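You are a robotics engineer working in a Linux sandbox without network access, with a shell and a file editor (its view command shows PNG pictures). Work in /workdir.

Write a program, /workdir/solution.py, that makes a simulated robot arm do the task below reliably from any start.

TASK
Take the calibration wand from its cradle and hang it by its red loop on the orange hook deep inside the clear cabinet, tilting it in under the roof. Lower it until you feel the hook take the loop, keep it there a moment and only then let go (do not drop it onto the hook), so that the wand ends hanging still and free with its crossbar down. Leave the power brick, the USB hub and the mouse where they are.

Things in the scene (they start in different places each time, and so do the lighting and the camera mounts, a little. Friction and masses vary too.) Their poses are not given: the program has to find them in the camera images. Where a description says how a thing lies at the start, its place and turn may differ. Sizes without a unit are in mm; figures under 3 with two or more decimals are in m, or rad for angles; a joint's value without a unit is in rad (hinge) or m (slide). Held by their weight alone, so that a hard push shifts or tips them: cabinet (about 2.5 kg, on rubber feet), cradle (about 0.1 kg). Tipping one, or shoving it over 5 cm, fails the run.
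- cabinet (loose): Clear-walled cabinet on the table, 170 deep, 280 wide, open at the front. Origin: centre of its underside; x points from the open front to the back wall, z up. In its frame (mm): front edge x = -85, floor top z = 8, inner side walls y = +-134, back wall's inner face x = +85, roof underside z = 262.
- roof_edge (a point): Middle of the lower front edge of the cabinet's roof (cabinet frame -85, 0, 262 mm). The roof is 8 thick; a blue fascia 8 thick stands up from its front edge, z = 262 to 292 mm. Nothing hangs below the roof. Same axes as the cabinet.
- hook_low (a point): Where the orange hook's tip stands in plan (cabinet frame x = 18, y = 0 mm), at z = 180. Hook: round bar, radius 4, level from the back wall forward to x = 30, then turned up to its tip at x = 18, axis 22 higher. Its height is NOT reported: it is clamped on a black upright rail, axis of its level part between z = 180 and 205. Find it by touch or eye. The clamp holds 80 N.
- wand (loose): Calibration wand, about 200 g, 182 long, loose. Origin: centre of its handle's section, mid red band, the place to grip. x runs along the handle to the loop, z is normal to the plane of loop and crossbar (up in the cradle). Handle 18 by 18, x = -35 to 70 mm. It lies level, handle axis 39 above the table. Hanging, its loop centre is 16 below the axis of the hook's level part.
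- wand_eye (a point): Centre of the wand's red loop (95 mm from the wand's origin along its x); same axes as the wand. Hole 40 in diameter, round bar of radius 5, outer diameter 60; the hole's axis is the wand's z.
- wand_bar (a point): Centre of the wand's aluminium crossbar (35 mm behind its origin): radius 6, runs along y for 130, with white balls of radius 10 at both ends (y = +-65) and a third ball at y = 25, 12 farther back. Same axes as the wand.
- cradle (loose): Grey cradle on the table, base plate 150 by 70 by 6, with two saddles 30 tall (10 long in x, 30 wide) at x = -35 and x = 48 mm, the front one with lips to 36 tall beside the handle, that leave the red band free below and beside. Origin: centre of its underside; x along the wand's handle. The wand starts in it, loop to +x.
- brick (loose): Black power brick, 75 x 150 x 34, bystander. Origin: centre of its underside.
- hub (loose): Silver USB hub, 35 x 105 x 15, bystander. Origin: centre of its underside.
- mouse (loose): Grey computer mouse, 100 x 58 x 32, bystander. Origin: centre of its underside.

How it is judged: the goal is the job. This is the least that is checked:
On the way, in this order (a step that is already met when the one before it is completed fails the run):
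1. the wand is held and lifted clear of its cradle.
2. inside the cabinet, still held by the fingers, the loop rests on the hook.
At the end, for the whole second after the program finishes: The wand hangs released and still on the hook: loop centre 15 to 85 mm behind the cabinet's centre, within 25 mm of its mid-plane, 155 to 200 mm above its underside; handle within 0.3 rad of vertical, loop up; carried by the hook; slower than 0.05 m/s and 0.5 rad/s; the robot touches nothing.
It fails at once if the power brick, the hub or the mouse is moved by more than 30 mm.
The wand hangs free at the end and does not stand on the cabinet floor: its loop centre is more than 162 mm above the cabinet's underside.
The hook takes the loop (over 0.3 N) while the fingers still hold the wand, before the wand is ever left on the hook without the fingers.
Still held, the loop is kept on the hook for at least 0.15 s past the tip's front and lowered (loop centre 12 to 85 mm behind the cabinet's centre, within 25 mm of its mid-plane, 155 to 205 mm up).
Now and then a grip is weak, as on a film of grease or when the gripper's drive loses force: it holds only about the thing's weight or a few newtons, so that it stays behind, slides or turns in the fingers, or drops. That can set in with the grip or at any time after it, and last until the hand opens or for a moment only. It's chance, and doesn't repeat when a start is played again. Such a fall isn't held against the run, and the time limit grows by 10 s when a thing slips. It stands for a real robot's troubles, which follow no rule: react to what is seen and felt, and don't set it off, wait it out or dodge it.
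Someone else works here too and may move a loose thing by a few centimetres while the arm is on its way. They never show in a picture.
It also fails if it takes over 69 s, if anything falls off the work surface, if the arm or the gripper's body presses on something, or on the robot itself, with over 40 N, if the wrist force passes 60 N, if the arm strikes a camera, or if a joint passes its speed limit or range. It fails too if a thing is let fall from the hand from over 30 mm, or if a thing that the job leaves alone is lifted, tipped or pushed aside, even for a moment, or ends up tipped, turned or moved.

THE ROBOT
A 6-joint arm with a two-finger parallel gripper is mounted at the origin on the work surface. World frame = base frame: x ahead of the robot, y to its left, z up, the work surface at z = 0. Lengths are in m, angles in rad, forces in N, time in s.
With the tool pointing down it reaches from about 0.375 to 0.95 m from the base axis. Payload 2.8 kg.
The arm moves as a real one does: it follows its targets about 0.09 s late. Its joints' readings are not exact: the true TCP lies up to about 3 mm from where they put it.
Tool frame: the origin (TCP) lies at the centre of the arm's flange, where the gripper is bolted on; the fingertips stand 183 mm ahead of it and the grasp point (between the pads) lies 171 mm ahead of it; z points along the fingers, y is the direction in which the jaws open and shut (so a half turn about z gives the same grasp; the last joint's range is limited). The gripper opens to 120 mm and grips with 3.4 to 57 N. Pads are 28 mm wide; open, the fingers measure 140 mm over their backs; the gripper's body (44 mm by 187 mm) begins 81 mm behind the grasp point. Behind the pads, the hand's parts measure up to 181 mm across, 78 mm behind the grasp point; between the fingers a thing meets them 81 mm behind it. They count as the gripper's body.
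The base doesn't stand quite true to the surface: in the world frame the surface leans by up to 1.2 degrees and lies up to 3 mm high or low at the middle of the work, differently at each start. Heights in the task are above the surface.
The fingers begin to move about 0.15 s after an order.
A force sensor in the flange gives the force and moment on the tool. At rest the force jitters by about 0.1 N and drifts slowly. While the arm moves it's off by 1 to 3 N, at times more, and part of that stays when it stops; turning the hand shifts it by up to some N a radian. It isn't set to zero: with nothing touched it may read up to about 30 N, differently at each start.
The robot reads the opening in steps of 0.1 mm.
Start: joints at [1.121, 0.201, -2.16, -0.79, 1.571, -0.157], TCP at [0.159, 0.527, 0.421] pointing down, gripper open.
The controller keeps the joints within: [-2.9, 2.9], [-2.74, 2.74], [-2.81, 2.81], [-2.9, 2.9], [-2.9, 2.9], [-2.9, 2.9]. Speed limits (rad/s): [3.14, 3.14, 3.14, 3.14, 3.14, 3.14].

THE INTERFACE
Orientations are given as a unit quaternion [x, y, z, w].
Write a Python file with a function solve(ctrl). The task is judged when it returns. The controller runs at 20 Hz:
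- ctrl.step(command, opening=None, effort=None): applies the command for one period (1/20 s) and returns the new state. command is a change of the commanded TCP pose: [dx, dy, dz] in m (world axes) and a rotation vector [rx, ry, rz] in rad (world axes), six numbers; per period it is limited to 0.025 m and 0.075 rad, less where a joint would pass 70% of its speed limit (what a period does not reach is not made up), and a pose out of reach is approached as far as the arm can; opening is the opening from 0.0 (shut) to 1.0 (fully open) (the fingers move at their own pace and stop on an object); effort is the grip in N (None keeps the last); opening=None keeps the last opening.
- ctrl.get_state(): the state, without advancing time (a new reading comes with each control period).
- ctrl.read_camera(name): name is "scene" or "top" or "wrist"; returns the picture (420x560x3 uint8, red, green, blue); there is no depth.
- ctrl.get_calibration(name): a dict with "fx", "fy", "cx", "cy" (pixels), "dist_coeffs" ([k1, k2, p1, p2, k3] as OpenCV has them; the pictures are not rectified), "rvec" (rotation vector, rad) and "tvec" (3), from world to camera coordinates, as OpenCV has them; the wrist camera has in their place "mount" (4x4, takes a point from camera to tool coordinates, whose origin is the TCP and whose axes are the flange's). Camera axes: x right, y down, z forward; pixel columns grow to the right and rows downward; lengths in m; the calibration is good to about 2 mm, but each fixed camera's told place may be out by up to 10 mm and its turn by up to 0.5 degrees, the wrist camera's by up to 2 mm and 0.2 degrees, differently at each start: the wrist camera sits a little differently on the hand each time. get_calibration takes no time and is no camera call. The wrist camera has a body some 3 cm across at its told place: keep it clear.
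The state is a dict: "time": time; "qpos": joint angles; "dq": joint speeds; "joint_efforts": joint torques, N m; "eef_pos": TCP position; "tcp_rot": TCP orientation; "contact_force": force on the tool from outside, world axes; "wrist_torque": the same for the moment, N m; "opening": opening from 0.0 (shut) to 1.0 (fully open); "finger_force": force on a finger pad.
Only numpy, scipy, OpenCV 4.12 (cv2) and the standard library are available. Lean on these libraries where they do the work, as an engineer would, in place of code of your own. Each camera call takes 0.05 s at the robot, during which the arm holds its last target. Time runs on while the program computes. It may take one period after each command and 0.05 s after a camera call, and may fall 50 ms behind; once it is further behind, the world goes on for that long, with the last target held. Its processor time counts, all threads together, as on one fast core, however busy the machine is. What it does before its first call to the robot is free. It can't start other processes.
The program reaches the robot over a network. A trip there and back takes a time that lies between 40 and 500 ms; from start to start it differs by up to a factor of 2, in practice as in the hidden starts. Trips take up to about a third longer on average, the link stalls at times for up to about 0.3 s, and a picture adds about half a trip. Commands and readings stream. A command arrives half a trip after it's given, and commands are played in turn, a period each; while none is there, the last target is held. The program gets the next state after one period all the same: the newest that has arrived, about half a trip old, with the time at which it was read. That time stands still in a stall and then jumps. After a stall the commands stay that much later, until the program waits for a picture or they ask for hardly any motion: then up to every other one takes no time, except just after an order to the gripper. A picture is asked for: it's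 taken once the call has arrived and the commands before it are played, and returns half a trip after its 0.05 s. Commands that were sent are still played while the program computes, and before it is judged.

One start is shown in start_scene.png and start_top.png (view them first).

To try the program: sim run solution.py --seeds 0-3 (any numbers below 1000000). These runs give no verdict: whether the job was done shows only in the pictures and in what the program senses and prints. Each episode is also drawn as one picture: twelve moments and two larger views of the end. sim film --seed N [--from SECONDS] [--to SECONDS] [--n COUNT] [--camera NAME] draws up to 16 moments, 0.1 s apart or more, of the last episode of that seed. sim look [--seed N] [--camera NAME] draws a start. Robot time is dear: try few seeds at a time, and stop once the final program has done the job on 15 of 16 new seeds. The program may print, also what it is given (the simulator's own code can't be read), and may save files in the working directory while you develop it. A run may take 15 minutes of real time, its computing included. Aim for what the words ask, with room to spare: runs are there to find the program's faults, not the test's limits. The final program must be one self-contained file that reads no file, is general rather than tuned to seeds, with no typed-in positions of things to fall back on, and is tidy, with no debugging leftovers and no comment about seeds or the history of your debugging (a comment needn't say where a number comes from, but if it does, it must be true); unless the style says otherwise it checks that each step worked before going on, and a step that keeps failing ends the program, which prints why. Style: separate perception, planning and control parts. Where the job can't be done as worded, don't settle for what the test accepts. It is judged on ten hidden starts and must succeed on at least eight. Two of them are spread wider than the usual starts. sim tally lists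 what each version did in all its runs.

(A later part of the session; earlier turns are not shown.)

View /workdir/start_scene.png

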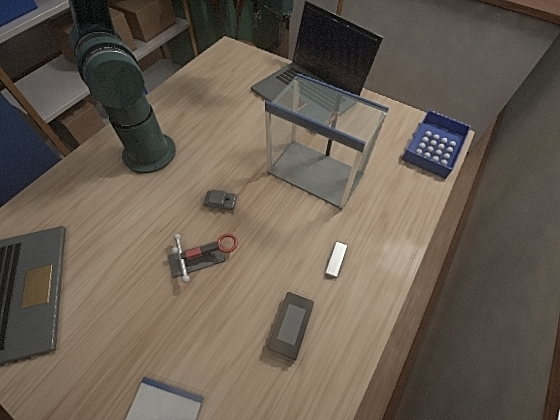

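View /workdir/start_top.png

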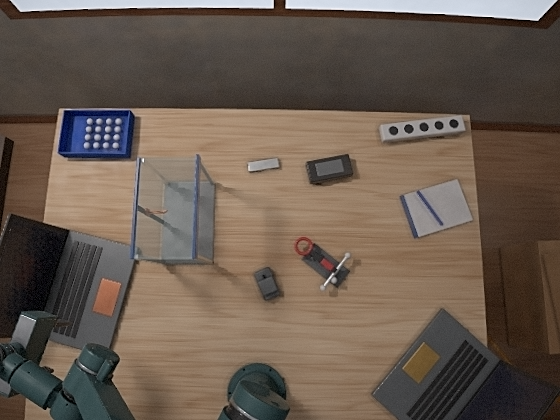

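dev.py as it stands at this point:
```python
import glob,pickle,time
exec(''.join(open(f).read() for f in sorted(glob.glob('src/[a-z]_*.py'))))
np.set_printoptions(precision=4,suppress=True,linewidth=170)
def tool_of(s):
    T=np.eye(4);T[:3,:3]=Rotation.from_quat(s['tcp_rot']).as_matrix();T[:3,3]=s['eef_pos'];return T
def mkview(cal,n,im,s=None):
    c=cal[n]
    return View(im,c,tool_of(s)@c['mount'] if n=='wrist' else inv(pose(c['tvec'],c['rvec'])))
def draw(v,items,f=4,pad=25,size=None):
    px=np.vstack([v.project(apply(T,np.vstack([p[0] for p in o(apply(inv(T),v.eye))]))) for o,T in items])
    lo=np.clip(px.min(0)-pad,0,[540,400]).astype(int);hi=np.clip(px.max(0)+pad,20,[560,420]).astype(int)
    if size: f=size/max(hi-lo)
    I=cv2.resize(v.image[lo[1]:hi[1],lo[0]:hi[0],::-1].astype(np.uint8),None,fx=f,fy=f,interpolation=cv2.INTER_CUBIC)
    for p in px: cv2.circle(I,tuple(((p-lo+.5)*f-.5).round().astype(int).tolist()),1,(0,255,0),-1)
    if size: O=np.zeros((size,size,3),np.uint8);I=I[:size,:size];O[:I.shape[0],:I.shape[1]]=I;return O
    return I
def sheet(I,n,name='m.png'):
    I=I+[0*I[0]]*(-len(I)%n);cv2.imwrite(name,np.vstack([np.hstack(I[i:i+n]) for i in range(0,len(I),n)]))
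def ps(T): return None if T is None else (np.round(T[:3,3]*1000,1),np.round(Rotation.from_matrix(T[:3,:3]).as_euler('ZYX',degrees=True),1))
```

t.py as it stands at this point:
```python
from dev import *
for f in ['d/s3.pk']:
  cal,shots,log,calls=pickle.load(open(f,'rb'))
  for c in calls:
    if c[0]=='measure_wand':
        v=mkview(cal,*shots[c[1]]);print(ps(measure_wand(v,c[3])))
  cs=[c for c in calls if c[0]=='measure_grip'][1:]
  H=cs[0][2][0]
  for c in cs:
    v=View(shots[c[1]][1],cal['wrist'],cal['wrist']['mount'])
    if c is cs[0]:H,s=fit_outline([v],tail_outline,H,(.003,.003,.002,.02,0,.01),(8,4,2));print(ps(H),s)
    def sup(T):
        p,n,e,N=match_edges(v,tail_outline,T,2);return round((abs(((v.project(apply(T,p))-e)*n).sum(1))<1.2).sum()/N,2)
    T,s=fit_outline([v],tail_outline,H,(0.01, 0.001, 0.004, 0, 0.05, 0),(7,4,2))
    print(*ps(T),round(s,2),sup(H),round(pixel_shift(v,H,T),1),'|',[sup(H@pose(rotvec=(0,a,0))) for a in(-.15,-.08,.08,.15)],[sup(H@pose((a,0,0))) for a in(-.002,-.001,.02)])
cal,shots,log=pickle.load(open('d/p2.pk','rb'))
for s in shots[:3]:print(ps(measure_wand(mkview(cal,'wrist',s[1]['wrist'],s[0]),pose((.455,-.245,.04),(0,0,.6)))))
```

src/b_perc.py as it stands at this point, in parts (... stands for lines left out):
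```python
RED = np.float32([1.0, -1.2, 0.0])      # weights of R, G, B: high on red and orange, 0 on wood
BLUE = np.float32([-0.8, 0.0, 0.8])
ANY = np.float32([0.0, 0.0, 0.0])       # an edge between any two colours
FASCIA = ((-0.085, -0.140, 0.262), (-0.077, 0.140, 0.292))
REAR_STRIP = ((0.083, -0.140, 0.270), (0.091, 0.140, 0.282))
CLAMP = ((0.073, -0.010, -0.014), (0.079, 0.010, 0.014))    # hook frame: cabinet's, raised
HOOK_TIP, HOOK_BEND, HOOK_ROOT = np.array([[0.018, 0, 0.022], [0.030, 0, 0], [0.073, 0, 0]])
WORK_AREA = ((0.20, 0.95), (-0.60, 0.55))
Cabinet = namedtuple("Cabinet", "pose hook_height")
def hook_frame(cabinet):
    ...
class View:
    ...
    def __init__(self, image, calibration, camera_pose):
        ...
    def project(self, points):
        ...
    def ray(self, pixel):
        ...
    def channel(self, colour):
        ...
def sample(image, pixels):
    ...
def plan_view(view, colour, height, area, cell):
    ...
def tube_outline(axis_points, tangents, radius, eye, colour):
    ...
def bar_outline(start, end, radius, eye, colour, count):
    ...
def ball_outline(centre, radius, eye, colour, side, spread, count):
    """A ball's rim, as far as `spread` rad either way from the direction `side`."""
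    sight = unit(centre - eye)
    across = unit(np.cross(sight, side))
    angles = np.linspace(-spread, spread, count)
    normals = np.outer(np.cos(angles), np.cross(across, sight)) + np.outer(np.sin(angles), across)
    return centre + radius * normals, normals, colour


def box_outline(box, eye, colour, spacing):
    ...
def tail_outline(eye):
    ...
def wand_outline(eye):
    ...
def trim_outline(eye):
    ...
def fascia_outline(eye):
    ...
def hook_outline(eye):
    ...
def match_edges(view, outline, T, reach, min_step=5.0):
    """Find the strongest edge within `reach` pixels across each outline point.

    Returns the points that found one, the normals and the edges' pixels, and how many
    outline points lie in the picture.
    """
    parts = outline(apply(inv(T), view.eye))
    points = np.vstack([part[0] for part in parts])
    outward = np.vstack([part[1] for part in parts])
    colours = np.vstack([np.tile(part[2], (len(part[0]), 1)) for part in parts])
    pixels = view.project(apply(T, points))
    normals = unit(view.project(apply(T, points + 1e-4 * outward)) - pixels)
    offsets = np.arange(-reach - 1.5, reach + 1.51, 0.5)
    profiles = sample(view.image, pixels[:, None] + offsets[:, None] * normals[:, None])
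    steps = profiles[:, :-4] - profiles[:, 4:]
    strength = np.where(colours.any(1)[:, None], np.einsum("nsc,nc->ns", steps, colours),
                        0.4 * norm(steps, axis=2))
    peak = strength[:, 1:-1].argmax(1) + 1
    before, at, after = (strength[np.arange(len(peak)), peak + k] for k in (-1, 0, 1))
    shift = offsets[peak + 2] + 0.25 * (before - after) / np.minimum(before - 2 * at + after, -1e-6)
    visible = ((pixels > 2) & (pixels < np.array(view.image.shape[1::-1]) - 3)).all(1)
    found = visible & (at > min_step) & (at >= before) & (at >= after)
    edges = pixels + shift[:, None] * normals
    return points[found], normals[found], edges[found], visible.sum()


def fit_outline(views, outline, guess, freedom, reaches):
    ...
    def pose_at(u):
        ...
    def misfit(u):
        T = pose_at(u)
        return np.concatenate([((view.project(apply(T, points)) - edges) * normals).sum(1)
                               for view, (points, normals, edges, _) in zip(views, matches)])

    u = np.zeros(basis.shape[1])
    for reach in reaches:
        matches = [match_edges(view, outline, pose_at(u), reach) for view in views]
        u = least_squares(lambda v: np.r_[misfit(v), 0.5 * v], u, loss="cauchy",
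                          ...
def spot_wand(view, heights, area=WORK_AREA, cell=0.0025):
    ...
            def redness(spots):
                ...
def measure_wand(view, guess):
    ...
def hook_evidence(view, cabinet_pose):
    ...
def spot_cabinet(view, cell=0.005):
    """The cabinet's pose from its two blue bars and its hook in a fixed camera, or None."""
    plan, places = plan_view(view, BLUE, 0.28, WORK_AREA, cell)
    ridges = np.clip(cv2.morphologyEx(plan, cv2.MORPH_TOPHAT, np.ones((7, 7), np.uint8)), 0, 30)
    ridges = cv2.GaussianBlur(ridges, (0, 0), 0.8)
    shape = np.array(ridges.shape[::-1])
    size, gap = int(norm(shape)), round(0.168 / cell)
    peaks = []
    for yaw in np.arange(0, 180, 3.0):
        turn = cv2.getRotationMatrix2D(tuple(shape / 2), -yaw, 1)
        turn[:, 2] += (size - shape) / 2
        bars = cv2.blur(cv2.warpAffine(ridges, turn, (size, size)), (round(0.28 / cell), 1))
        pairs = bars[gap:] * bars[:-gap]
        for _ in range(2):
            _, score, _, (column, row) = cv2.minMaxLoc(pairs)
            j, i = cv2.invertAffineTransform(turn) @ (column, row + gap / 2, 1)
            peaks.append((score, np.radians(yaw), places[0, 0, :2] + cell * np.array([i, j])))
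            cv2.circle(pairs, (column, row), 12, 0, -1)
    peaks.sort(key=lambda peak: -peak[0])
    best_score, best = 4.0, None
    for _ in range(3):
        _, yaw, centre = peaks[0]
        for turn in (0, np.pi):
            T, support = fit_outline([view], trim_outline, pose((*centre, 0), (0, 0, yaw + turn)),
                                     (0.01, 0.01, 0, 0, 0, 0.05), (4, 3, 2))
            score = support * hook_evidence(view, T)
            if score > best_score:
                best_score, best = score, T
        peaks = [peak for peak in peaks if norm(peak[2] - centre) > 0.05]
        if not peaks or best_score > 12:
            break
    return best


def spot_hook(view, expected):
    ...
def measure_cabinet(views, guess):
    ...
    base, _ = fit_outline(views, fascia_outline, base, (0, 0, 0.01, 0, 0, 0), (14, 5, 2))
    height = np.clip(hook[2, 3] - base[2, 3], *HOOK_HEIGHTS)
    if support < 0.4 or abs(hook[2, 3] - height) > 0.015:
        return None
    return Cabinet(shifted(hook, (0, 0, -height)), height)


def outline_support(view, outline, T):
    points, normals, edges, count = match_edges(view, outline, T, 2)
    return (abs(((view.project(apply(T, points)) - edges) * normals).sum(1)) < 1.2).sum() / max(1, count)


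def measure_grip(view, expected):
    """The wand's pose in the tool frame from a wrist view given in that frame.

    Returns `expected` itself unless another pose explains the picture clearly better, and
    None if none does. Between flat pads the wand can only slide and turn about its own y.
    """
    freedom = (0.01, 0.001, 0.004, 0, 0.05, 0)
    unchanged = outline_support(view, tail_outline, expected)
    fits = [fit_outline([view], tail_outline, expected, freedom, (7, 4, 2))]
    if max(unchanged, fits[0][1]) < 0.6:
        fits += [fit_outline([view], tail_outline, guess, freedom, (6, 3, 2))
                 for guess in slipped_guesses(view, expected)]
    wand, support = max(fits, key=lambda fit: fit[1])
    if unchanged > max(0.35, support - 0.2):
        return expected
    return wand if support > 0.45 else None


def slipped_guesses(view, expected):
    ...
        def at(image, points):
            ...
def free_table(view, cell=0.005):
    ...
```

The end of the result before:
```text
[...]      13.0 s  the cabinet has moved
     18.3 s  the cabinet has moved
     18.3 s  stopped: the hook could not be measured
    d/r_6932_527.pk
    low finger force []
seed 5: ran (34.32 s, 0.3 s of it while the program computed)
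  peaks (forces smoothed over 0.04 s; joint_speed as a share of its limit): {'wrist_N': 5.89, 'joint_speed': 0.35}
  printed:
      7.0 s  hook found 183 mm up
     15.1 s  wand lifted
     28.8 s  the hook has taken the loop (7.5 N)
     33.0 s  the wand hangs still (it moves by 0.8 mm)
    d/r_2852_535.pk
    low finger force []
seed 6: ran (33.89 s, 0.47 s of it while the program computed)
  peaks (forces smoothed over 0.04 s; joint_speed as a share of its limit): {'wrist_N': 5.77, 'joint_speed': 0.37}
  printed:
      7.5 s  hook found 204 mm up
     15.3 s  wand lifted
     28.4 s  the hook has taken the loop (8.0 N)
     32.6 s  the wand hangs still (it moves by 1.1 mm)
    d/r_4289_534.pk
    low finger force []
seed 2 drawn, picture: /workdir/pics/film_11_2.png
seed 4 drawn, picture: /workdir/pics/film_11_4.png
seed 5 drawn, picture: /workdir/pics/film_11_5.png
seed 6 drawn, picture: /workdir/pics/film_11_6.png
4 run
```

```bash
cd /workdir; mv d/r_8580_538.pk d/s2.pk; mv d/r_6932_527.pk d/s4.pk; mv d/r_2852_535.pk d/s5.pk; mv d/r_4289_534.pk d/s6.pk
cat > t.py <<'E'
from dev import *
cal,shots,log,calls=pickle.load(open('d/s2.pk','rb'))
I=[]
for name,k,a,r in calls:
    n,im,s=shots[k]
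    if name=='fit_outline' and n=='wrist' and s['time']>9:
        v=mkview(cal,n,im,s);T=r[0] if r[0][2,3]<.1 else tool_of(s)@r[0]
        print(round(s['time'],1),ps(a[0]),ps(r[0]),round(r[1],2));I.append(draw(v,[(tail_outline,T)],size=450,pad=40))
I=I[:8]
cal,shots,log,calls=pickle.load(open('d/s4.pk','rb'))
for name,k,a,r in calls:
    n,im,s=shots[k]
    if name=='spot_cabinet':
        print(n,round(s['time'],1),ps(r))
        if r is not None and len(I)<16:I.append(draw(mkview(cal,n,im,s),[(trim_outline,r)],size=450,pad=20))
sheet(I,4)
E
python3 t.py
```

View /workdir/m.png

```text
10.5 (array([ 412.6, -344. ,   39. ]), array([38.,  0.,  0.])) (array([ 411.8, -344.1,   32.7]), array([37.5, -1.8,  2.1])) 0.83
11.9 (array([ 411.8, -344.1,   32.7]), array([37.5, -1.8,  2.1])) (array([ 412.7, -343.8,   37.9]), array([37.2, -1.8,  2.1])) 0.81
13.3 (array([ 412.3, -344.8,   39. ]), array([38.,  0.,  0.])) (array([ 412. , -344.2,   34.2]), array([37.5, -1.4,  1. ])) 0.85
14.7 (array([ 412. , -344.2,   34.2]), array([37.5, -1.4,  1. ])) (array([ 412.8, -344.1,   34.7]), array([37.7, -1.4,  1. ])) 0.9
20.3 (array([ 412.5, -340.9,   39. ]), array([38.,  0.,  0.])) (array([ 413.4, -341.9,   33. ]), array([38.1, -1.7,  1.9])) 0.85
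21.7 (array([ 413.4, -341.9,   33. ]), array([38.1, -1.7,  1.9])) (array([ 414.7, -341.5,   38.3]), array([37.9, -1.7,  1.9])) 0.78
23.1 (array([ 415.3, -339.8,   25. ]), array([38.,  0.,  0.])) (array([ 413.1, -341.8,   32.7]), array([38.1, -1.9,  2.1])) 0.86
24.4 (array([ 413.1, -341.8,   32.7]), array([38.1, -1.9,  2.1])) (array([ 414.5, -341.4,   38. ]), array([37.9, -1.9,  2.1])) 0.81
25.9 (array([ 413. , -341.7,   39. ]), array([38.,  0.,  0.])) (array([ 413.5, -341.9,   33.2]), array([38.1, -1.6,  2. ])) 0.85
27.4 (array([ 413.5, -341.9,   33.2]), array([38.1, -1.6,  2. ])) (array([ 414.2, -342. ,   34.6]), array([38.1, -1.6,  2. ])) 0.72
33.0 (array([ 413.3, -339.8,   39. ]), array([38.,  0.,  0.])) (array([ 413. , -340.9,   33.3]), array([38.5, -1.5,  1.9])) 0.85
34.4 (array([ 413. , -340.9,   33.3]), array([38.5, -1.5,  1.9])) (array([ 414. , -340.3,   38.1]), array([38.2, -1.5,  1.9])) 0.77
top 0.1 (array([620.1, 159.1,   0. ]), array([70.7,  0. ,  0. ]))
top 5.2 (array([614.4, 155.2,   0. ]), array([70.9,  0. ,  0. ]))
scene 5.5 (array([614.3, 166.8,   0. ]), array([71.1,  0. ,  0. ]))
top 8.0 None
scene 8.2 (array([617. , 161.5,   0. ]), array([70.3,  0. ,  0. ]))
top 9.9 (array([614.5, 155.2,   0. ]), array([70.9,  0. ,  0. ]))
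scene 10.2 (array([614.4, 166.8,   0. ]), array([71.2,  0. ,  0. ]))
top 12.7 None
scene 13.0 (array([617.1, 161.4,   0. ]), array([70.2,  0. ,  0. ]))
top 15.3 (array([614.7, 155.1,   0. ]), array([70.9,  0. ,  0. ]))
scene 15.6 (array([614.2, 166.9,   0. ]), array([71.2,  0. ,  0. ]))
top 18.1 None
scene 18.3 (array([616.5, 162. ,   0. ]), array([70.1,  0. ,  0. ]))
```

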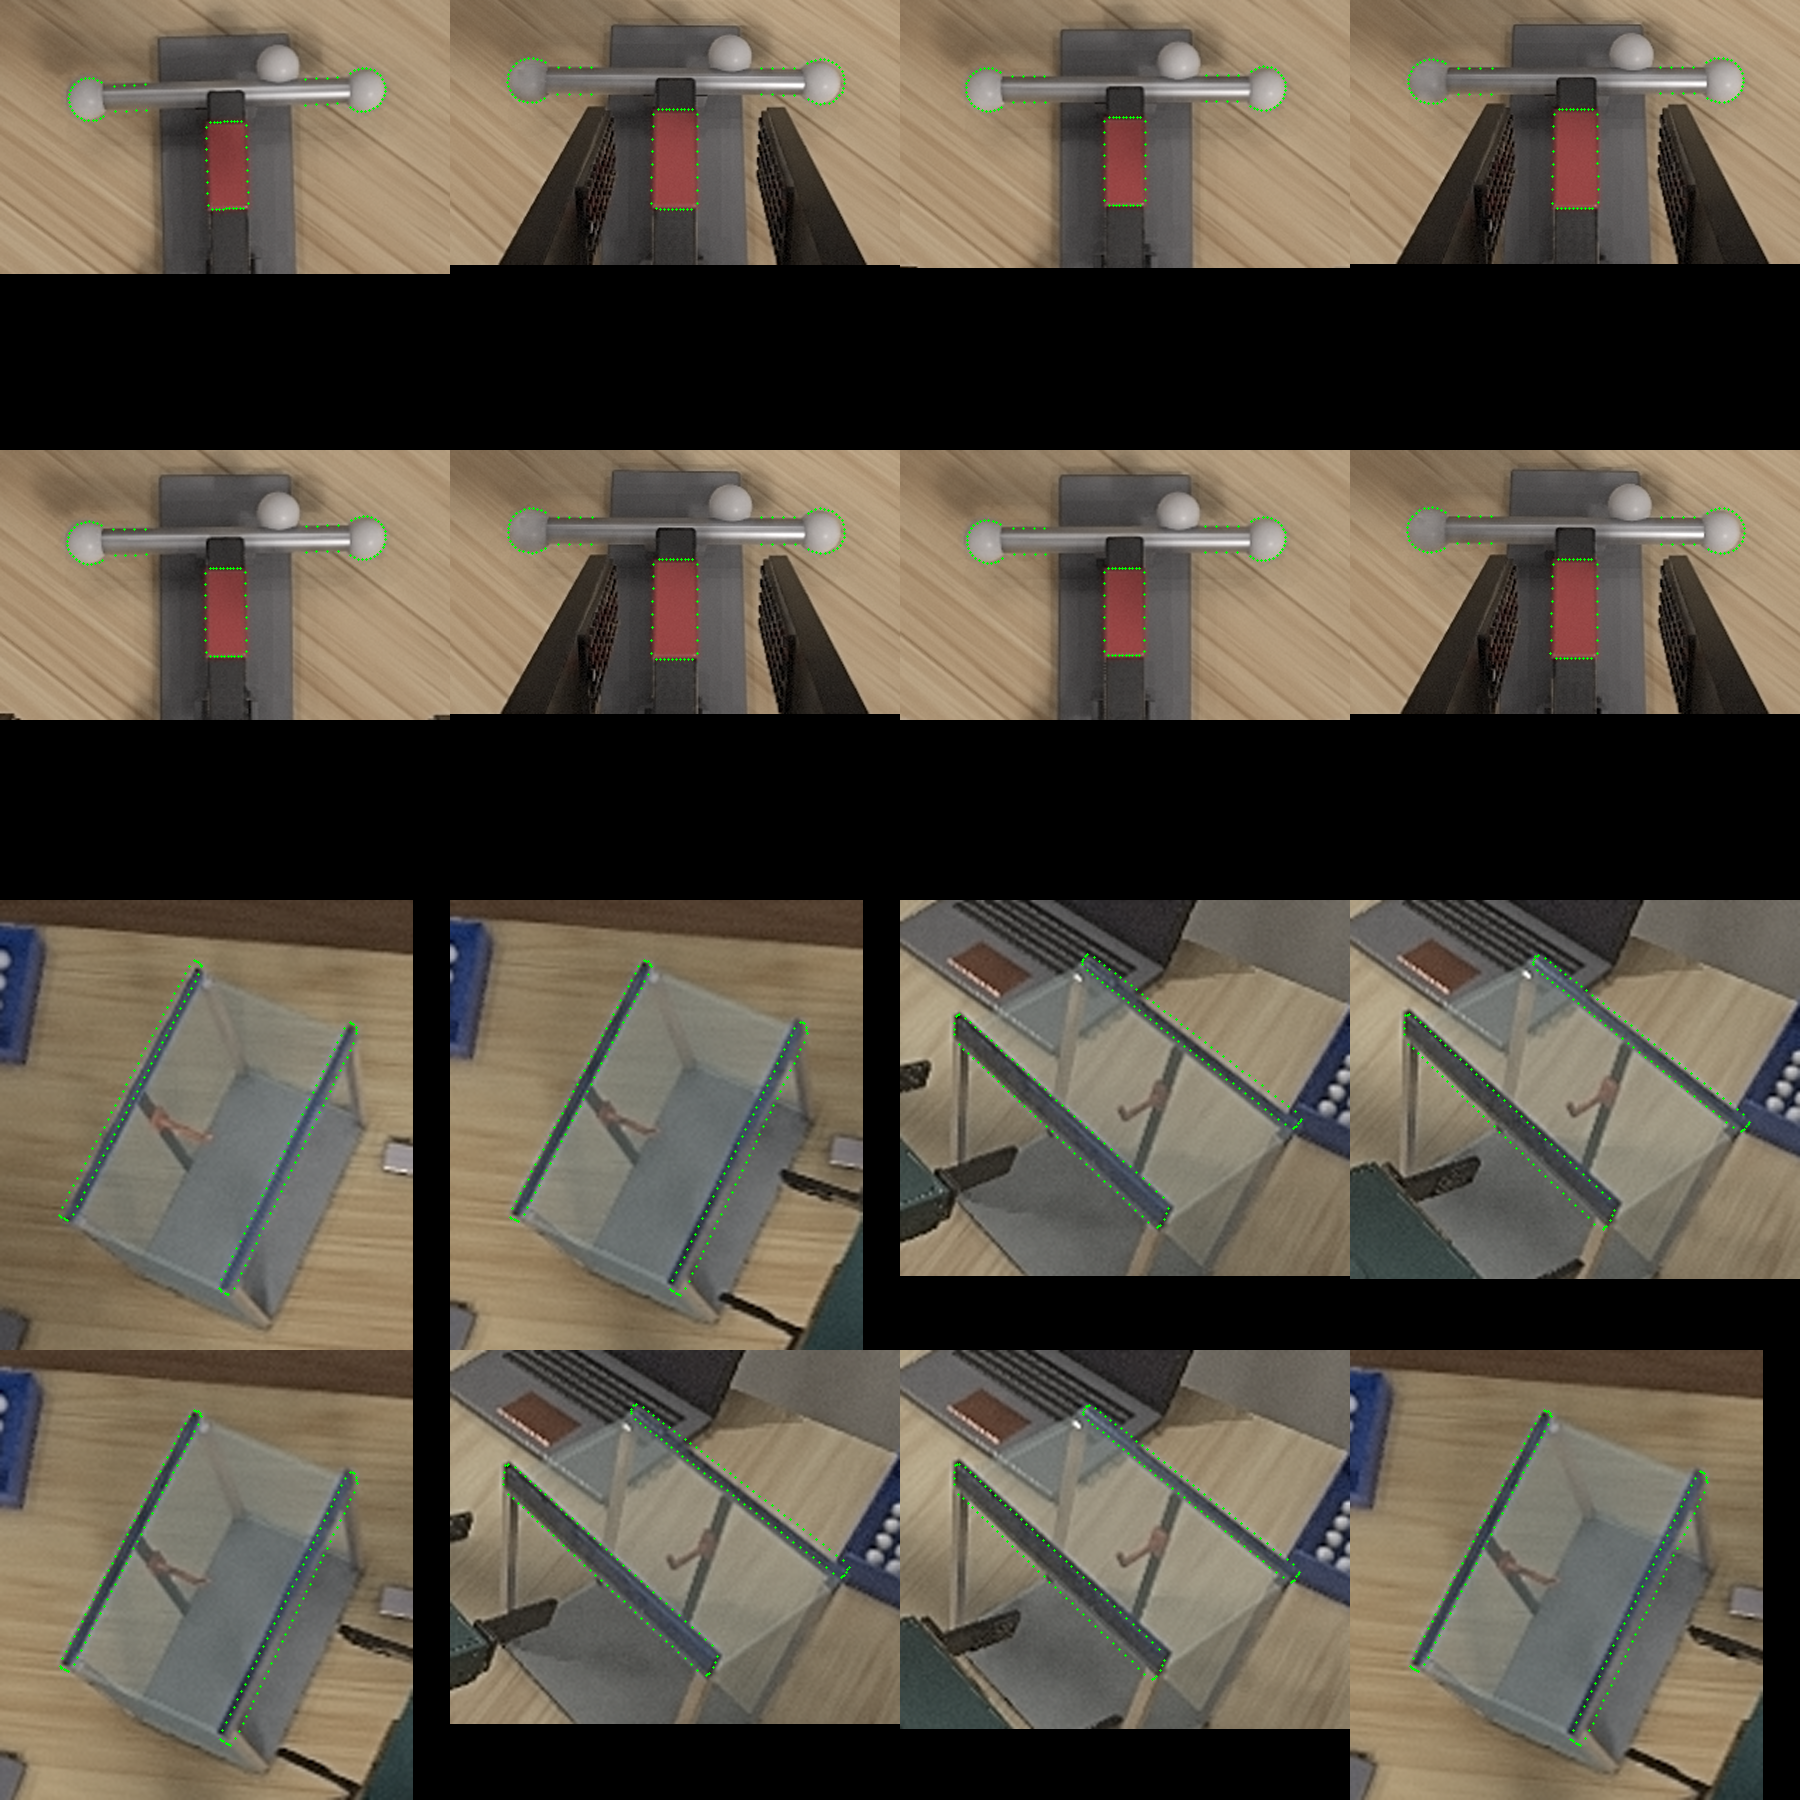

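```bash
cd /workdir; cat > t.py <<'E'
from dev import *
import dev
cal,shots,log,calls=pickle.load(open('d/s2.pk','rb'))
for s,c,k in log:
    if 16.2<s['time']<18.0:print('%.2f'%s['time'],(s['eef_pos']*1000).round(1),(c[:3]*1000).round(2),s['contact_force'].round(1),'%.1f %.1f'%(s['opening']*120,s['finger_force']),k or '')
I=[]
for name,k,a,r in [c for c in calls if c[0]=='fit_outline' and shots[c[1]][0]=='wrist' and shots[c[1]][2]['time']>9][:4]:
    v=mkview(cal,*shots[k]);T=r[0]
    J=cv2.resize(np.ascontiguousarray(shots[k][1][100:290,150:420,::-1]),None,fx=3.5,fy=3.5,interpolation=cv2.INTER_CUBIC)
    p,n,e,_=match_edges(v,tail_outline,T,4)
    for a,b in zip(v.project(apply(T,p)),e):
        for q,c in((a,(0,255,0)),(b,(255,0,255))): cv2.circle(J,tuple(((q-(150,100)+.5)*3.5-.5).round().astype(int).tolist()),1,c,-1)
    I.append(J)
sheet(I,2)
# trim calibration
D=[]
for f in ['s2','s3','s4','s5','s6']:
    cal,shots,log,calls=pickle.load(open(f'd/{f}.pk','rb'))
    for n in('top','scene'):
        c=[c for c in calls if c[0]=='spot_cabinet' and shots[c[1]][0]==n and c[3] is not None][0];D.append((mkview(cal,*shots[c[1]]),c[3]))
res=[]
for x0,w,z0,z1 in product((.073,.076,.079,.082),(.008,.012),(.262,.270),(.274,.278,.284,.292)):
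    dev.REAR_STRIP=((x0,-.14,z0),(x0+w,.14,z1))
    s=[fit_outline([v],trim_outline,T,(.01,.01,0,0,0,.05),(4,3,2))[1] for v,T in D];res.append((np.mean(s).round(3),x0,w,z0,z1,np.round(s,2)))
res.sort(key=lambda r:-r[0]);print(*res[:8],sep='\n')
E
python3 t.py
```

View /workdir/m.png

```text
16.23 [ 491.8 -284.9  184.5] [0. 0. 0.] [ -2.3  -3.2 -19.5] 50.0 0.0 
16.27 [ 491.9 -284.9  184.7] [0. 0. 0.] [ -2.   -3.5 -19.9] 50.0 0.0 
16.32 [ 491.9 -285.   184.7] [0. 0. 0.] [ -1.7  -3.  -19.9] 50.0 0.0 {'opening': 0.0, 'effort': 50.0}
16.36 [ 491.8 -284.9  184.6] [0. 0. 0.] [ -2.1  -3.  -20.1] 50.0 0.0 
16.43 [ 491.9 -284.9  184.7] [0. 0. 0.] [ -1.6  -2.9 -20. ] 50.0 0.0 
16.48 [ 491.9 -285.   184.7] [0. 0. 0.] [ -1.6  -3.  -20.3] 50.0 0.0 
16.52 [ 491.8 -284.9  184.6] [0. 0. 0.] [ -1.8  -3.  -20.2] 46.7 0.0 
16.57 [ 491.9 -284.9  184.7] [0. 0. 0.] [ -1.9  -2.9 -19.9] 36.5 0.0 
16.62 [ 491.9 -285.   184.7] [0. 0. 0.] [ -2.4  -2.7 -20.3] 25.8 0.0 
16.68 [ 491.9 -285.1  184.9] [0. 0. 0.] [ -1.4  -3.8 -20.3] 17.7 49.8 
16.73 [ 491.9 -285.   184.8] [0. 0. 0.] [ -1.8  -3.9 -19.9] 17.7 49.8 
16.77 [ 491.9 -285.   184.8] [0. 0. 0.] [ -1.9  -3.2 -19.6] 17.7 49.8 
16.79 [ 491.9 -285.   184.8] [0. 0. 0.] [ -1.6  -3.2 -19.1] 17.7 49.8 
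16.79 [ 491.9 -285.   184.8] [0. 0. 0.] [ -1.6  -3.2 -19.1] 17.7 49.8 
16.79 [ 491.9 -285.   184.8] [0. 0. 0.] [ -1.6  -3.2 -19.1] 17.7 49.8 
16.97 [ 491.9 -285.1  184.9] [0. 0. 0.] [ -1.6  -3.9 -19.7] 17.9 16.9 
17.02 [ 492.  -285.1  184.9] [0. 0. 0.] [ -1.7  -4.  -19.9] 17.9 16.8 
17.06 [ 492.  -285.1  184.9] [ 0.   -0.    0.22] [ -1.5  -4.  -19.8] 17.9 16.8 
17.12 [ 492.  -285.1  184.9] [ 0.01 -0.01  0.92] [ -1.6  -4.  -20.1] 17.9 16.8 
17.18 [ 491.9 -285.1  184.9] [ 0.02 -0.01  2.  ] [ -1.7  -4.  -19.8] 17.9 16.8 
17.19 [ 492.  -285.1  184.9] [ 0.02 -0.01  3.09] [ -1.7  -3.9 -19.7] 17.9 16.8 
17.27 [ 492.  -285.1  184.9] [ 0.01 -0.01  3.79] [ -1.7  -3.9 -19.9] 17.9 16.8 
17.32 [ 492.  -285.1  184.9] [ 0. -0.  4.] [ -1.5  -4.4 -20.9] 17.9 16.8 
17.38 [ 491.8 -285.   185.5] [-0.    0.    3.84] [ -2.3  -3.7 -22.5] 17.9 16.8 
17.43 [ 491.9 -285.1  187.6] [-0.01  0.01  3.26] [ -2.5  -3.3 -23.7] 17.8 16.8 
17.47 [ 492.3 -285.3  190.8] [-0.02  0.01  2.27] [ -3.2  -2.9 -24.3] 17.8 16.8 
17.52 [ 493.2 -285.8  196.9] [-0.01  0.01  1.18] [ -3.   -2.  -21.9] 17.5 16.8 
17.56 [ 493.5 -286.2  200.6] [-0.    0.    0.39] [ -1.9  -3.3 -21. ] 16.5 16.7 
17.62 [ 493.7 -286.2  206.7] [-0.    0.    0.05] [ -1.8  -3.9 -19. ] 4.5 0.0 
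17.67 [ 493.4 -286.   208.9] [0. 0. 0.] [ -2.8  -2.7 -20.3] 2.0 0.0 {'opening': 0.4166666666666667, 'effort': 50.0}
17.72 [ 493.  -285.8  210.4] [0. 0. 0.] [ -2.4  -3.1 -20.2] 0.6 0.0 
17.77 [ 492.6 -285.5  210.8] [0. 0. 0.] [ -2.6  -3.  -20.1] 0.5 0.0 
17.82 [ 492.3 -285.3  210.5] [0. 0. 0.] [ -2.3  -2.6 -20.2] 0.5 0.0 
17.88 [ 492.1 -285.1  210.1] [0. 0. 0.] [ -2.6  -2.9 -20.6] 2.5 0.0 
17.93 [ 492.1 -285.1  210.2] [0. 0. 0.] [ -2.7  -3.  -20.3] 12.0 0.0 
17.97 [ 492.1 -285.1  210.2] [0. 0. 0.] [ -2.2  -3.1 -20.4] 22.5 0.0 
(np.float64(0.912), 0.079, 0.008, 0.27, 0.278, array([0.73, 0.83, 0.96, 0.93, 0.92, 0.88, 0.99, 0.93, 0.96, 0.99]))
(np.float64(0.91), 0.076, 0.012, 0.27, 0.278, array([0.77, 0.82, 0.95, 0.91, 0.93, 0.84, 0.98, 0.95, 0.96, 0.99]))
(np.float64(0.882), 0.079, 0.012, 0.27, 0.274, array([0.76, 0.72, 0.98, 0.91, 0.84, 0.88, 1.  , 0.94, 0.82, 0.98]))
(np.float64(0.874), 0.079, 0.012, 0.27, 0.278, array([0.75, 0.84, 0.96, 0.86, 0.78, 0.88, 0.98, 0.91, 0.8 , 0.99]))
(np.float64(0.868), 0.076, 0.008, 0.27, 0.284, array([0.71, 0.8 , 0.93, 0.76, 0.93, 0.82, 0.95, 0.86, 0.96, 0.96]))
(np.float64(0.857), 0.076, 0.012, 0.27, 0.274, array([0.71, 0.6 , 0.95, 0.92, 0.95, 0.81, 1.  , 0.82, 0.96, 0.86]))
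(np.float64(0.84), 0.082, 0.008, 0.27, 0.278, array([0.73, 0.86, 0.95, 0.84, 0.63, 0.85, 0.99, 0.9 , 0.73, 0.93]))
(np.float64(0.837), 0.082, 0.008, 0.262, 0.274, array([0.76, 0.54, 0.99, 0.83, 0.83, 0.86, 1.  , 0.8 , 0.9 , 0.86]))
```

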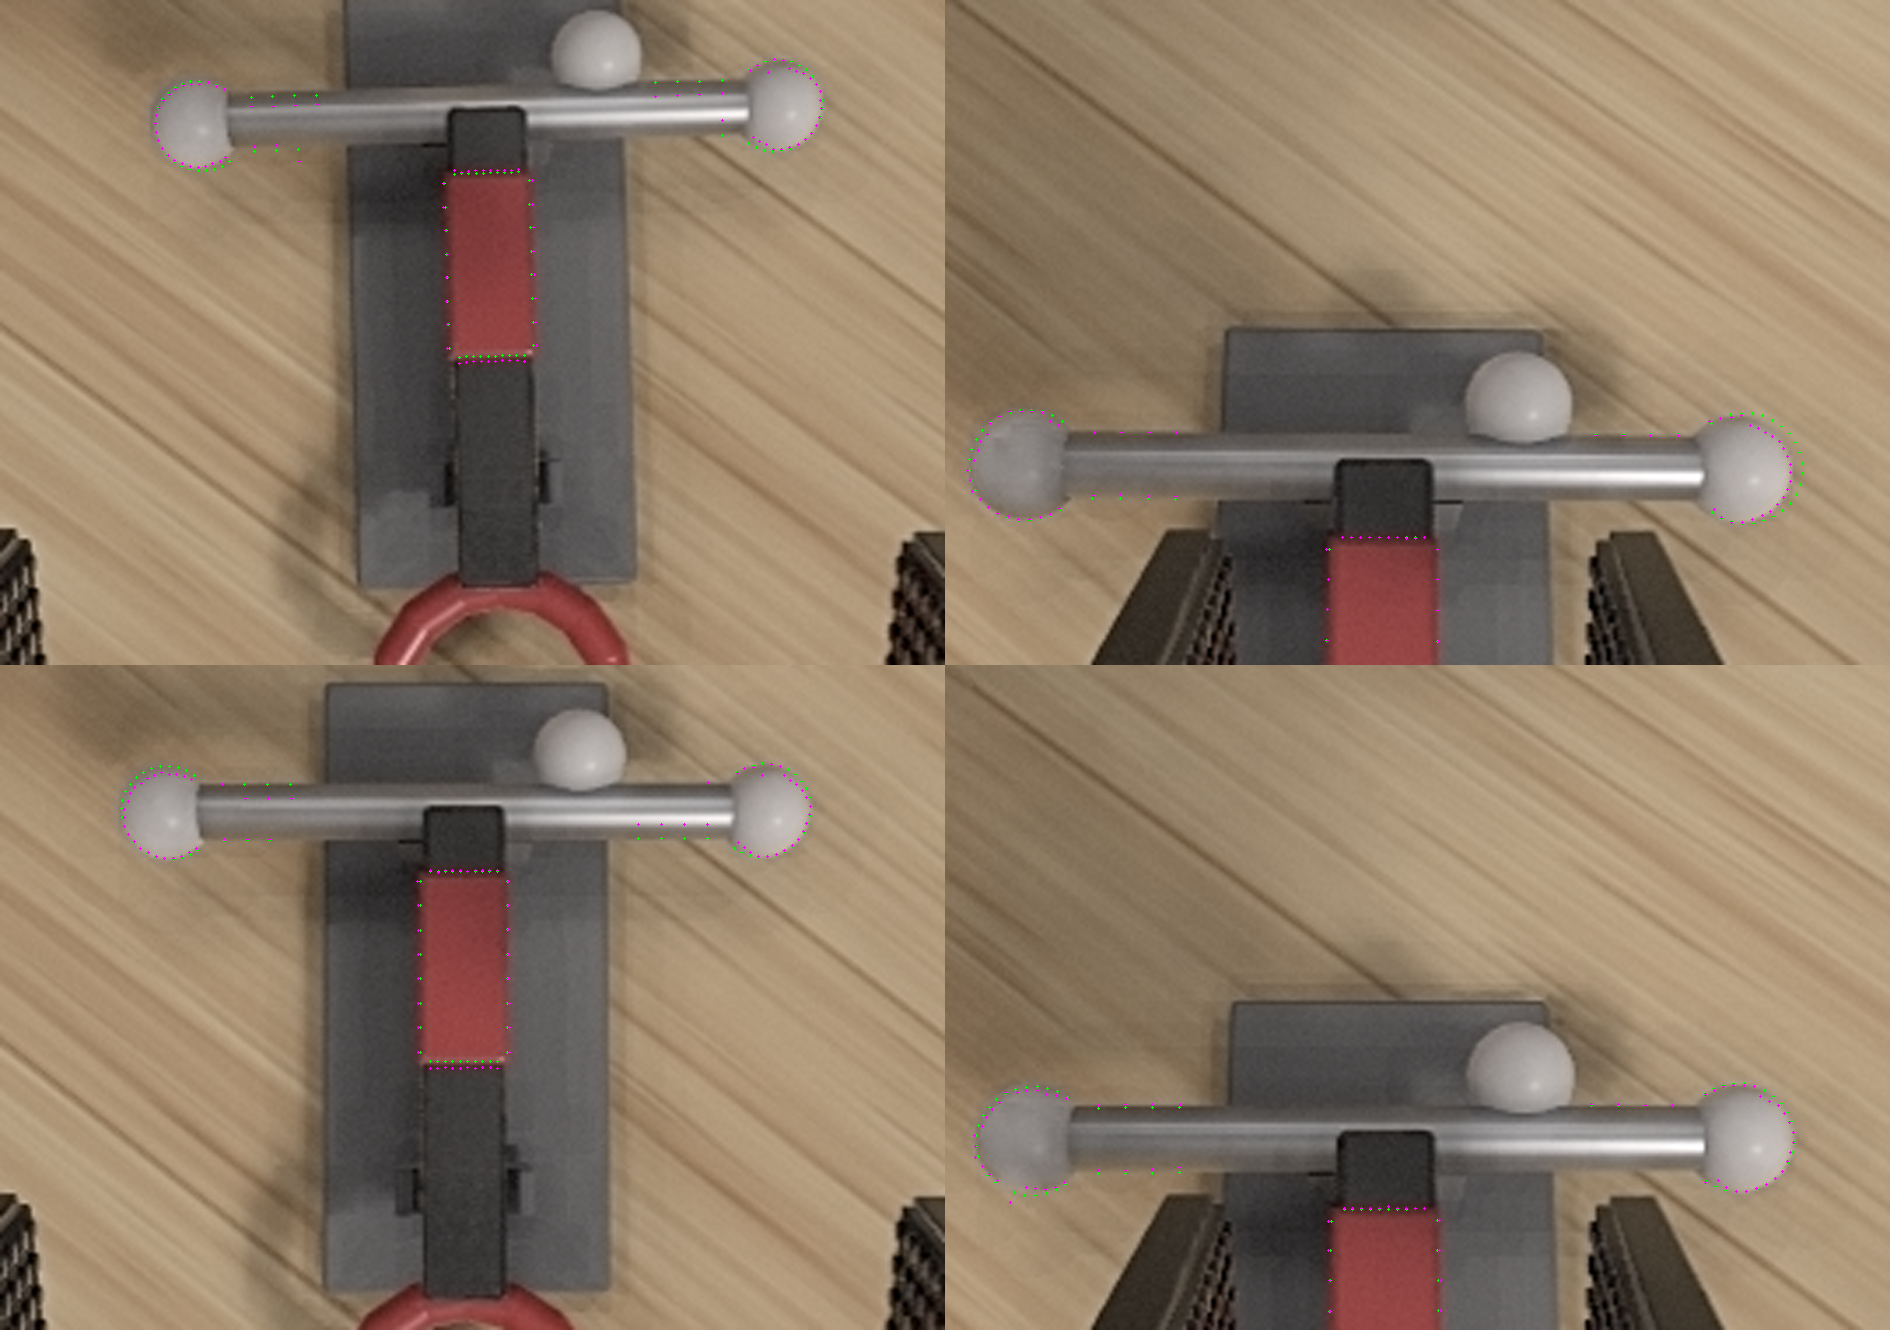

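```bash
cd /workdir; sed -i 's/^REAR_STRIP = .*/REAR_STRIP = ((0.078, -0.140, 0.270), (0.087, 0.140, 0.278))/; s/round(0.168 \/ cell)/round(0.164 \/ cell)/' src/b_perc.py
cat > t.py <<'E'
from dev import *
import dev
base=open('src/b_perc.py').read()
R=[pickle.load(open(f'd/{f}.pk','rb')) for f in['s2','s3','s5','s6']]
def ev(name,src):
    g=dict(vars(dev));exec(src,g);dz=[];pr=[];hz=[];hp=[];su=[];lo=[]
    for cal,shots,log,calls in R:
        for c in calls:
            if c[0]=='measure_wand':
                W=g['measure_wand'](mkview(cal,*shots[c[1]]),c[3]);pr.append(ps(W)[1][1:])
                T,s=g['fit_outline']([mkview(cal,*shots[c[1]+1])],g['tail_outline'],W,(.005,.005,.004,0,0,.02),(6,3,2));dz.append(T[2,3]-W[2,3])
        cs=[c for c in calls if c[0]=='measure_grip'][-5:]
        if cs:
            V=[View(shots[c[1]][1],cal['wrist'],cal['wrist']['mount']) for c in cs]
            H,_=g['fit_outline'](V[:1],g['tail_outline'],cs[0][2][0],(.003,.003,.002,.01,0,.01),(9,5,3,2))
            for v in V[1:]:
                T,s=g['fit_outline']([v],g['tail_outline'],H,(.01,.001,.004,0,.05,0),(7,4,2));D=inv(H)@T;hz.append(D[2,3]);hp.append(rotvec_of(D)[1]);su.append(g['outline_support'](v,g['tail_outline'],H));lo.append(su[-1]-g['outline_support'](v,g['tail_outline'],H@pose(rotvec=(0,.1,0))))
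    f=lambda a,k=1000:'%5.1f+-%.1f'%(np.mean(a)*k,np.std(a)*k)
    print('%-28s dz'%name,f(dz),'pitch',f(np.array(pr)[:,0],1),'roll',f(np.array(pr)[:,1],1),'| hand z',f(hz),'pitch',f(hp,57),'sup %.2f min %.2f drop %.2f'%(np.mean(su),min(su),np.mean(lo)))
for w,ch,loss,sym in product((4,2),(0,1.5,3),(0,1),(0,1)):
    s=base
    if w==2:s=s.replace("steps = profiles[:, :-4] - profiles[:, 4:]","steps = profiles[:, :-4] - profiles[:, 4:]; fine=1.6*(profiles[:, 1:-3] - profiles[:, 3:-1])")
    else:s=s.replace("steps = profiles[:, :-4] - profiles[:, 4:]","steps = fine = profiles[:, :-4] - profiles[:, 4:]")
    s=s.replace("0.4 * norm(steps, axis=2)",f"0.4 * norm(fine+{ch}*(fine-fine.mean(2,keepdims=True)), axis=2)")
    if loss:s=s.replace('loss="cauchy"','loss="soft_l1"')
    if sym:s=s.replace("    angles = np.linspace(-spread, spread, count)","    angles = np.linspace(-spread, spread, count)\n    if spread>2: a=np.linspace(.65,np.pi-.65,12);angles=np.r_[a,-a]")
    ev(f'w{w} ch{ch} l{loss} sym{sym}',s)
E
python3 t.py
```

```text
w4 ch0 l0 sym0               dz   2.1+-2.3 pitch  -1.2+-0.8 roll   1.1+-0.9 | hand z  -2.0+-1.3 pitch   2.3+-1.0 sup 0.77 min 0.67 drop 0.28
w4 ch0 l0 sym1               dz  -0.3+-0.8 pitch  -0.0+-0.6 roll  -0.1+-0.5 | hand z  -1.5+-1.2 pitch   2.2+-1.0 sup 0.76 min 0.63 drop 0.23
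w4 ch0 l1 sym0               dz   1.7+-0.6 pitch  -1.3+-0.7 roll   1.3+-0.6 | hand z  -1.7+-1.0 pitch   2.5+-1.0 sup 0.74 min 0.60 drop 0.23
w4 ch0 l1 sym1               dz   1.1+-1.1 pitch  -0.7+-0.7 roll   0.5+-0.2 | hand z  -1.4+-1.0 pitch   2.4+-1.0 sup 0.76 min 0.62 drop 0.22
w4 ch1.5 l0 sym0             dz   1.6+-2.0 pitch  -1.0+-0.8 roll   0.7+-0.8 | hand z  -1.9+-1.2 pitch   2.3+-1.0 sup 0.76 min 0.66 drop 0.26
w4 ch1.5 l0 sym1             dz  -0.3+-1.0 pitch  -0.1+-0.7 roll  -0.0+-0.5 | hand z  -1.5+-1.3 pitch   2.3+-1.0 sup 0.80 min 0.66 drop 0.24
w4 ch1.5 l1 sym0             dz   1.2+-0.6 pitch  -1.1+-0.7 roll   1.0+-0.5 | hand z  -1.4+-0.9 pitch   2.4+-1.0 sup 0.78 min 0.67 drop 0.26
w4 ch1.5 l1 sym1             dz   0.7+-1.0 pitch  -0.6+-0.7 roll   0.5+-0.4 | hand z  -1.4+-1.1 pitch   2.4+-1.0 sup 0.79 min 0.66 drop 0.24
w4 ch3 l0 sym0               dz   0.1+-0.5 pitch  -0.8+-0.6 roll   0.2+-0.5 | hand z  -1.1+-0.9 pitch   2.3+-1.0 sup 0.81 min 0.68 drop 0.29
w4 ch3 l0 sym1               dz  -0.2+-0.7 pitch  -0.3+-0.6 roll   0.1+-0.5 | hand z  -1.3+-1.0 pitch   2.4+-1.0 sup 0.80 min 0.70 drop 0.24
w4 ch3 l1 sym0               dz   0.3+-0.7 pitch  -0.7+-0.7 roll   0.4+-0.3 | hand z  -1.2+-0.8 pitch   2.5+-1.0 sup 0.79 min 0.67 drop 0.28
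w4 ch3 l1 sym1               dz   0.1+-1.1 pitch  -0.3+-0.7 roll   0.2+-0.3 | hand z  -1.3+-0.9 pitch   2.5+-1.0 sup 0.79 min 0.68 drop 0.24
w2 ch0 l0 sym0               dz   0.3+-0.6 pitch  -0.8+-0.6 roll   0.5+-0.7 | hand z  -2.0+-1.5 pitch   2.5+-1.1 sup 0.77 min 0.68 drop 0.26
w2 ch0 l0 sym1               dz  -0.2+-0.8 pitch  -0.1+-0.7 roll   0.0+-0.5 | hand z  -1.5+-1.2 pitch   2.3+-1.0 sup 0.79 min 0.67 drop 0.22
w2 ch0 l1 sym0               dz   0.8+-0.5 pitch  -0.9+-0.6 roll   1.0+-0.6 | hand z  -1.8+-1.0 pitch   2.7+-1.1 sup 0.77 min 0.66 drop 0.23
w2 ch0 l1 sym1               dz   0.7+-1.2 pitch  -0.5+-0.8 roll   0.6+-0.4 | hand z  -1.5+-1.0 pitch   2.5+-1.0 sup 0.77 min 0.64 drop 0.21
w2 ch1.5 l0 sym0             dz   0.2+-0.5 pitch  -0.7+-0.6 roll   0.4+-0.5 | hand z  -2.0+-1.3 pitch   2.5+-1.1 sup 0.78 min 0.69 drop 0.25
w2 ch1.5 l0 sym1             dz  -0.1+-0.8 pitch  -0.2+-0.7 roll   0.1+-0.6 | hand z  -1.6+-1.2 pitch   2.4+-1.1 sup 0.80 min 0.69 drop 0.24
w2 ch1.5 l1 sym0             dz   0.5+-0.6 pitch  -0.8+-0.6 roll   0.7+-0.4 | hand z  -1.5+-0.9 pitch   2.6+-1.1 sup 0.79 min 0.69 drop 0.25
w2 ch1.5 l1 sym1             dz   0.4+-0.8 pitch  -0.4+-0.7 roll   0.4+-0.6 | hand z  -1.5+-1.1 pitch   2.6+-1.0 sup 0.79 min 0.68 drop 0.22
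w2 ch3 l0 sym0               dz   0.1+-0.4 pitch  -0.6+-0.5 roll   0.3+-0.5 | hand z  -1.4+-0.9 pitch   2.5+-1.1 sup 0.80 min 0.70 drop 0.26
w2 ch3 l0 sym1               dz  -0.1+-0.6 pitch  -0.3+-0.6 roll   0.2+-0.6 | hand z  -1.6+-1.2 pitch   2.4+-1.1 sup 0.80 min 0.70 drop 0.23
w2 ch3 l1 sym0               dz   0.3+-0.7 pitch  -0.6+-0.7 roll   0.5+-0.4 | hand z  -1.5+-0.9 pitch   2.6+-1.1 sup 0.80 min 0.68 drop 0.26
w2 ch3 l1 sym1               dz   0.1+-0.9 pitch  -0.3+-0.7 roll   0.3+-0.5 | hand z  -1.4+-0.9 pitch   2.6+-1.1 sup 0.80 min 0.69 drop 0.22
```

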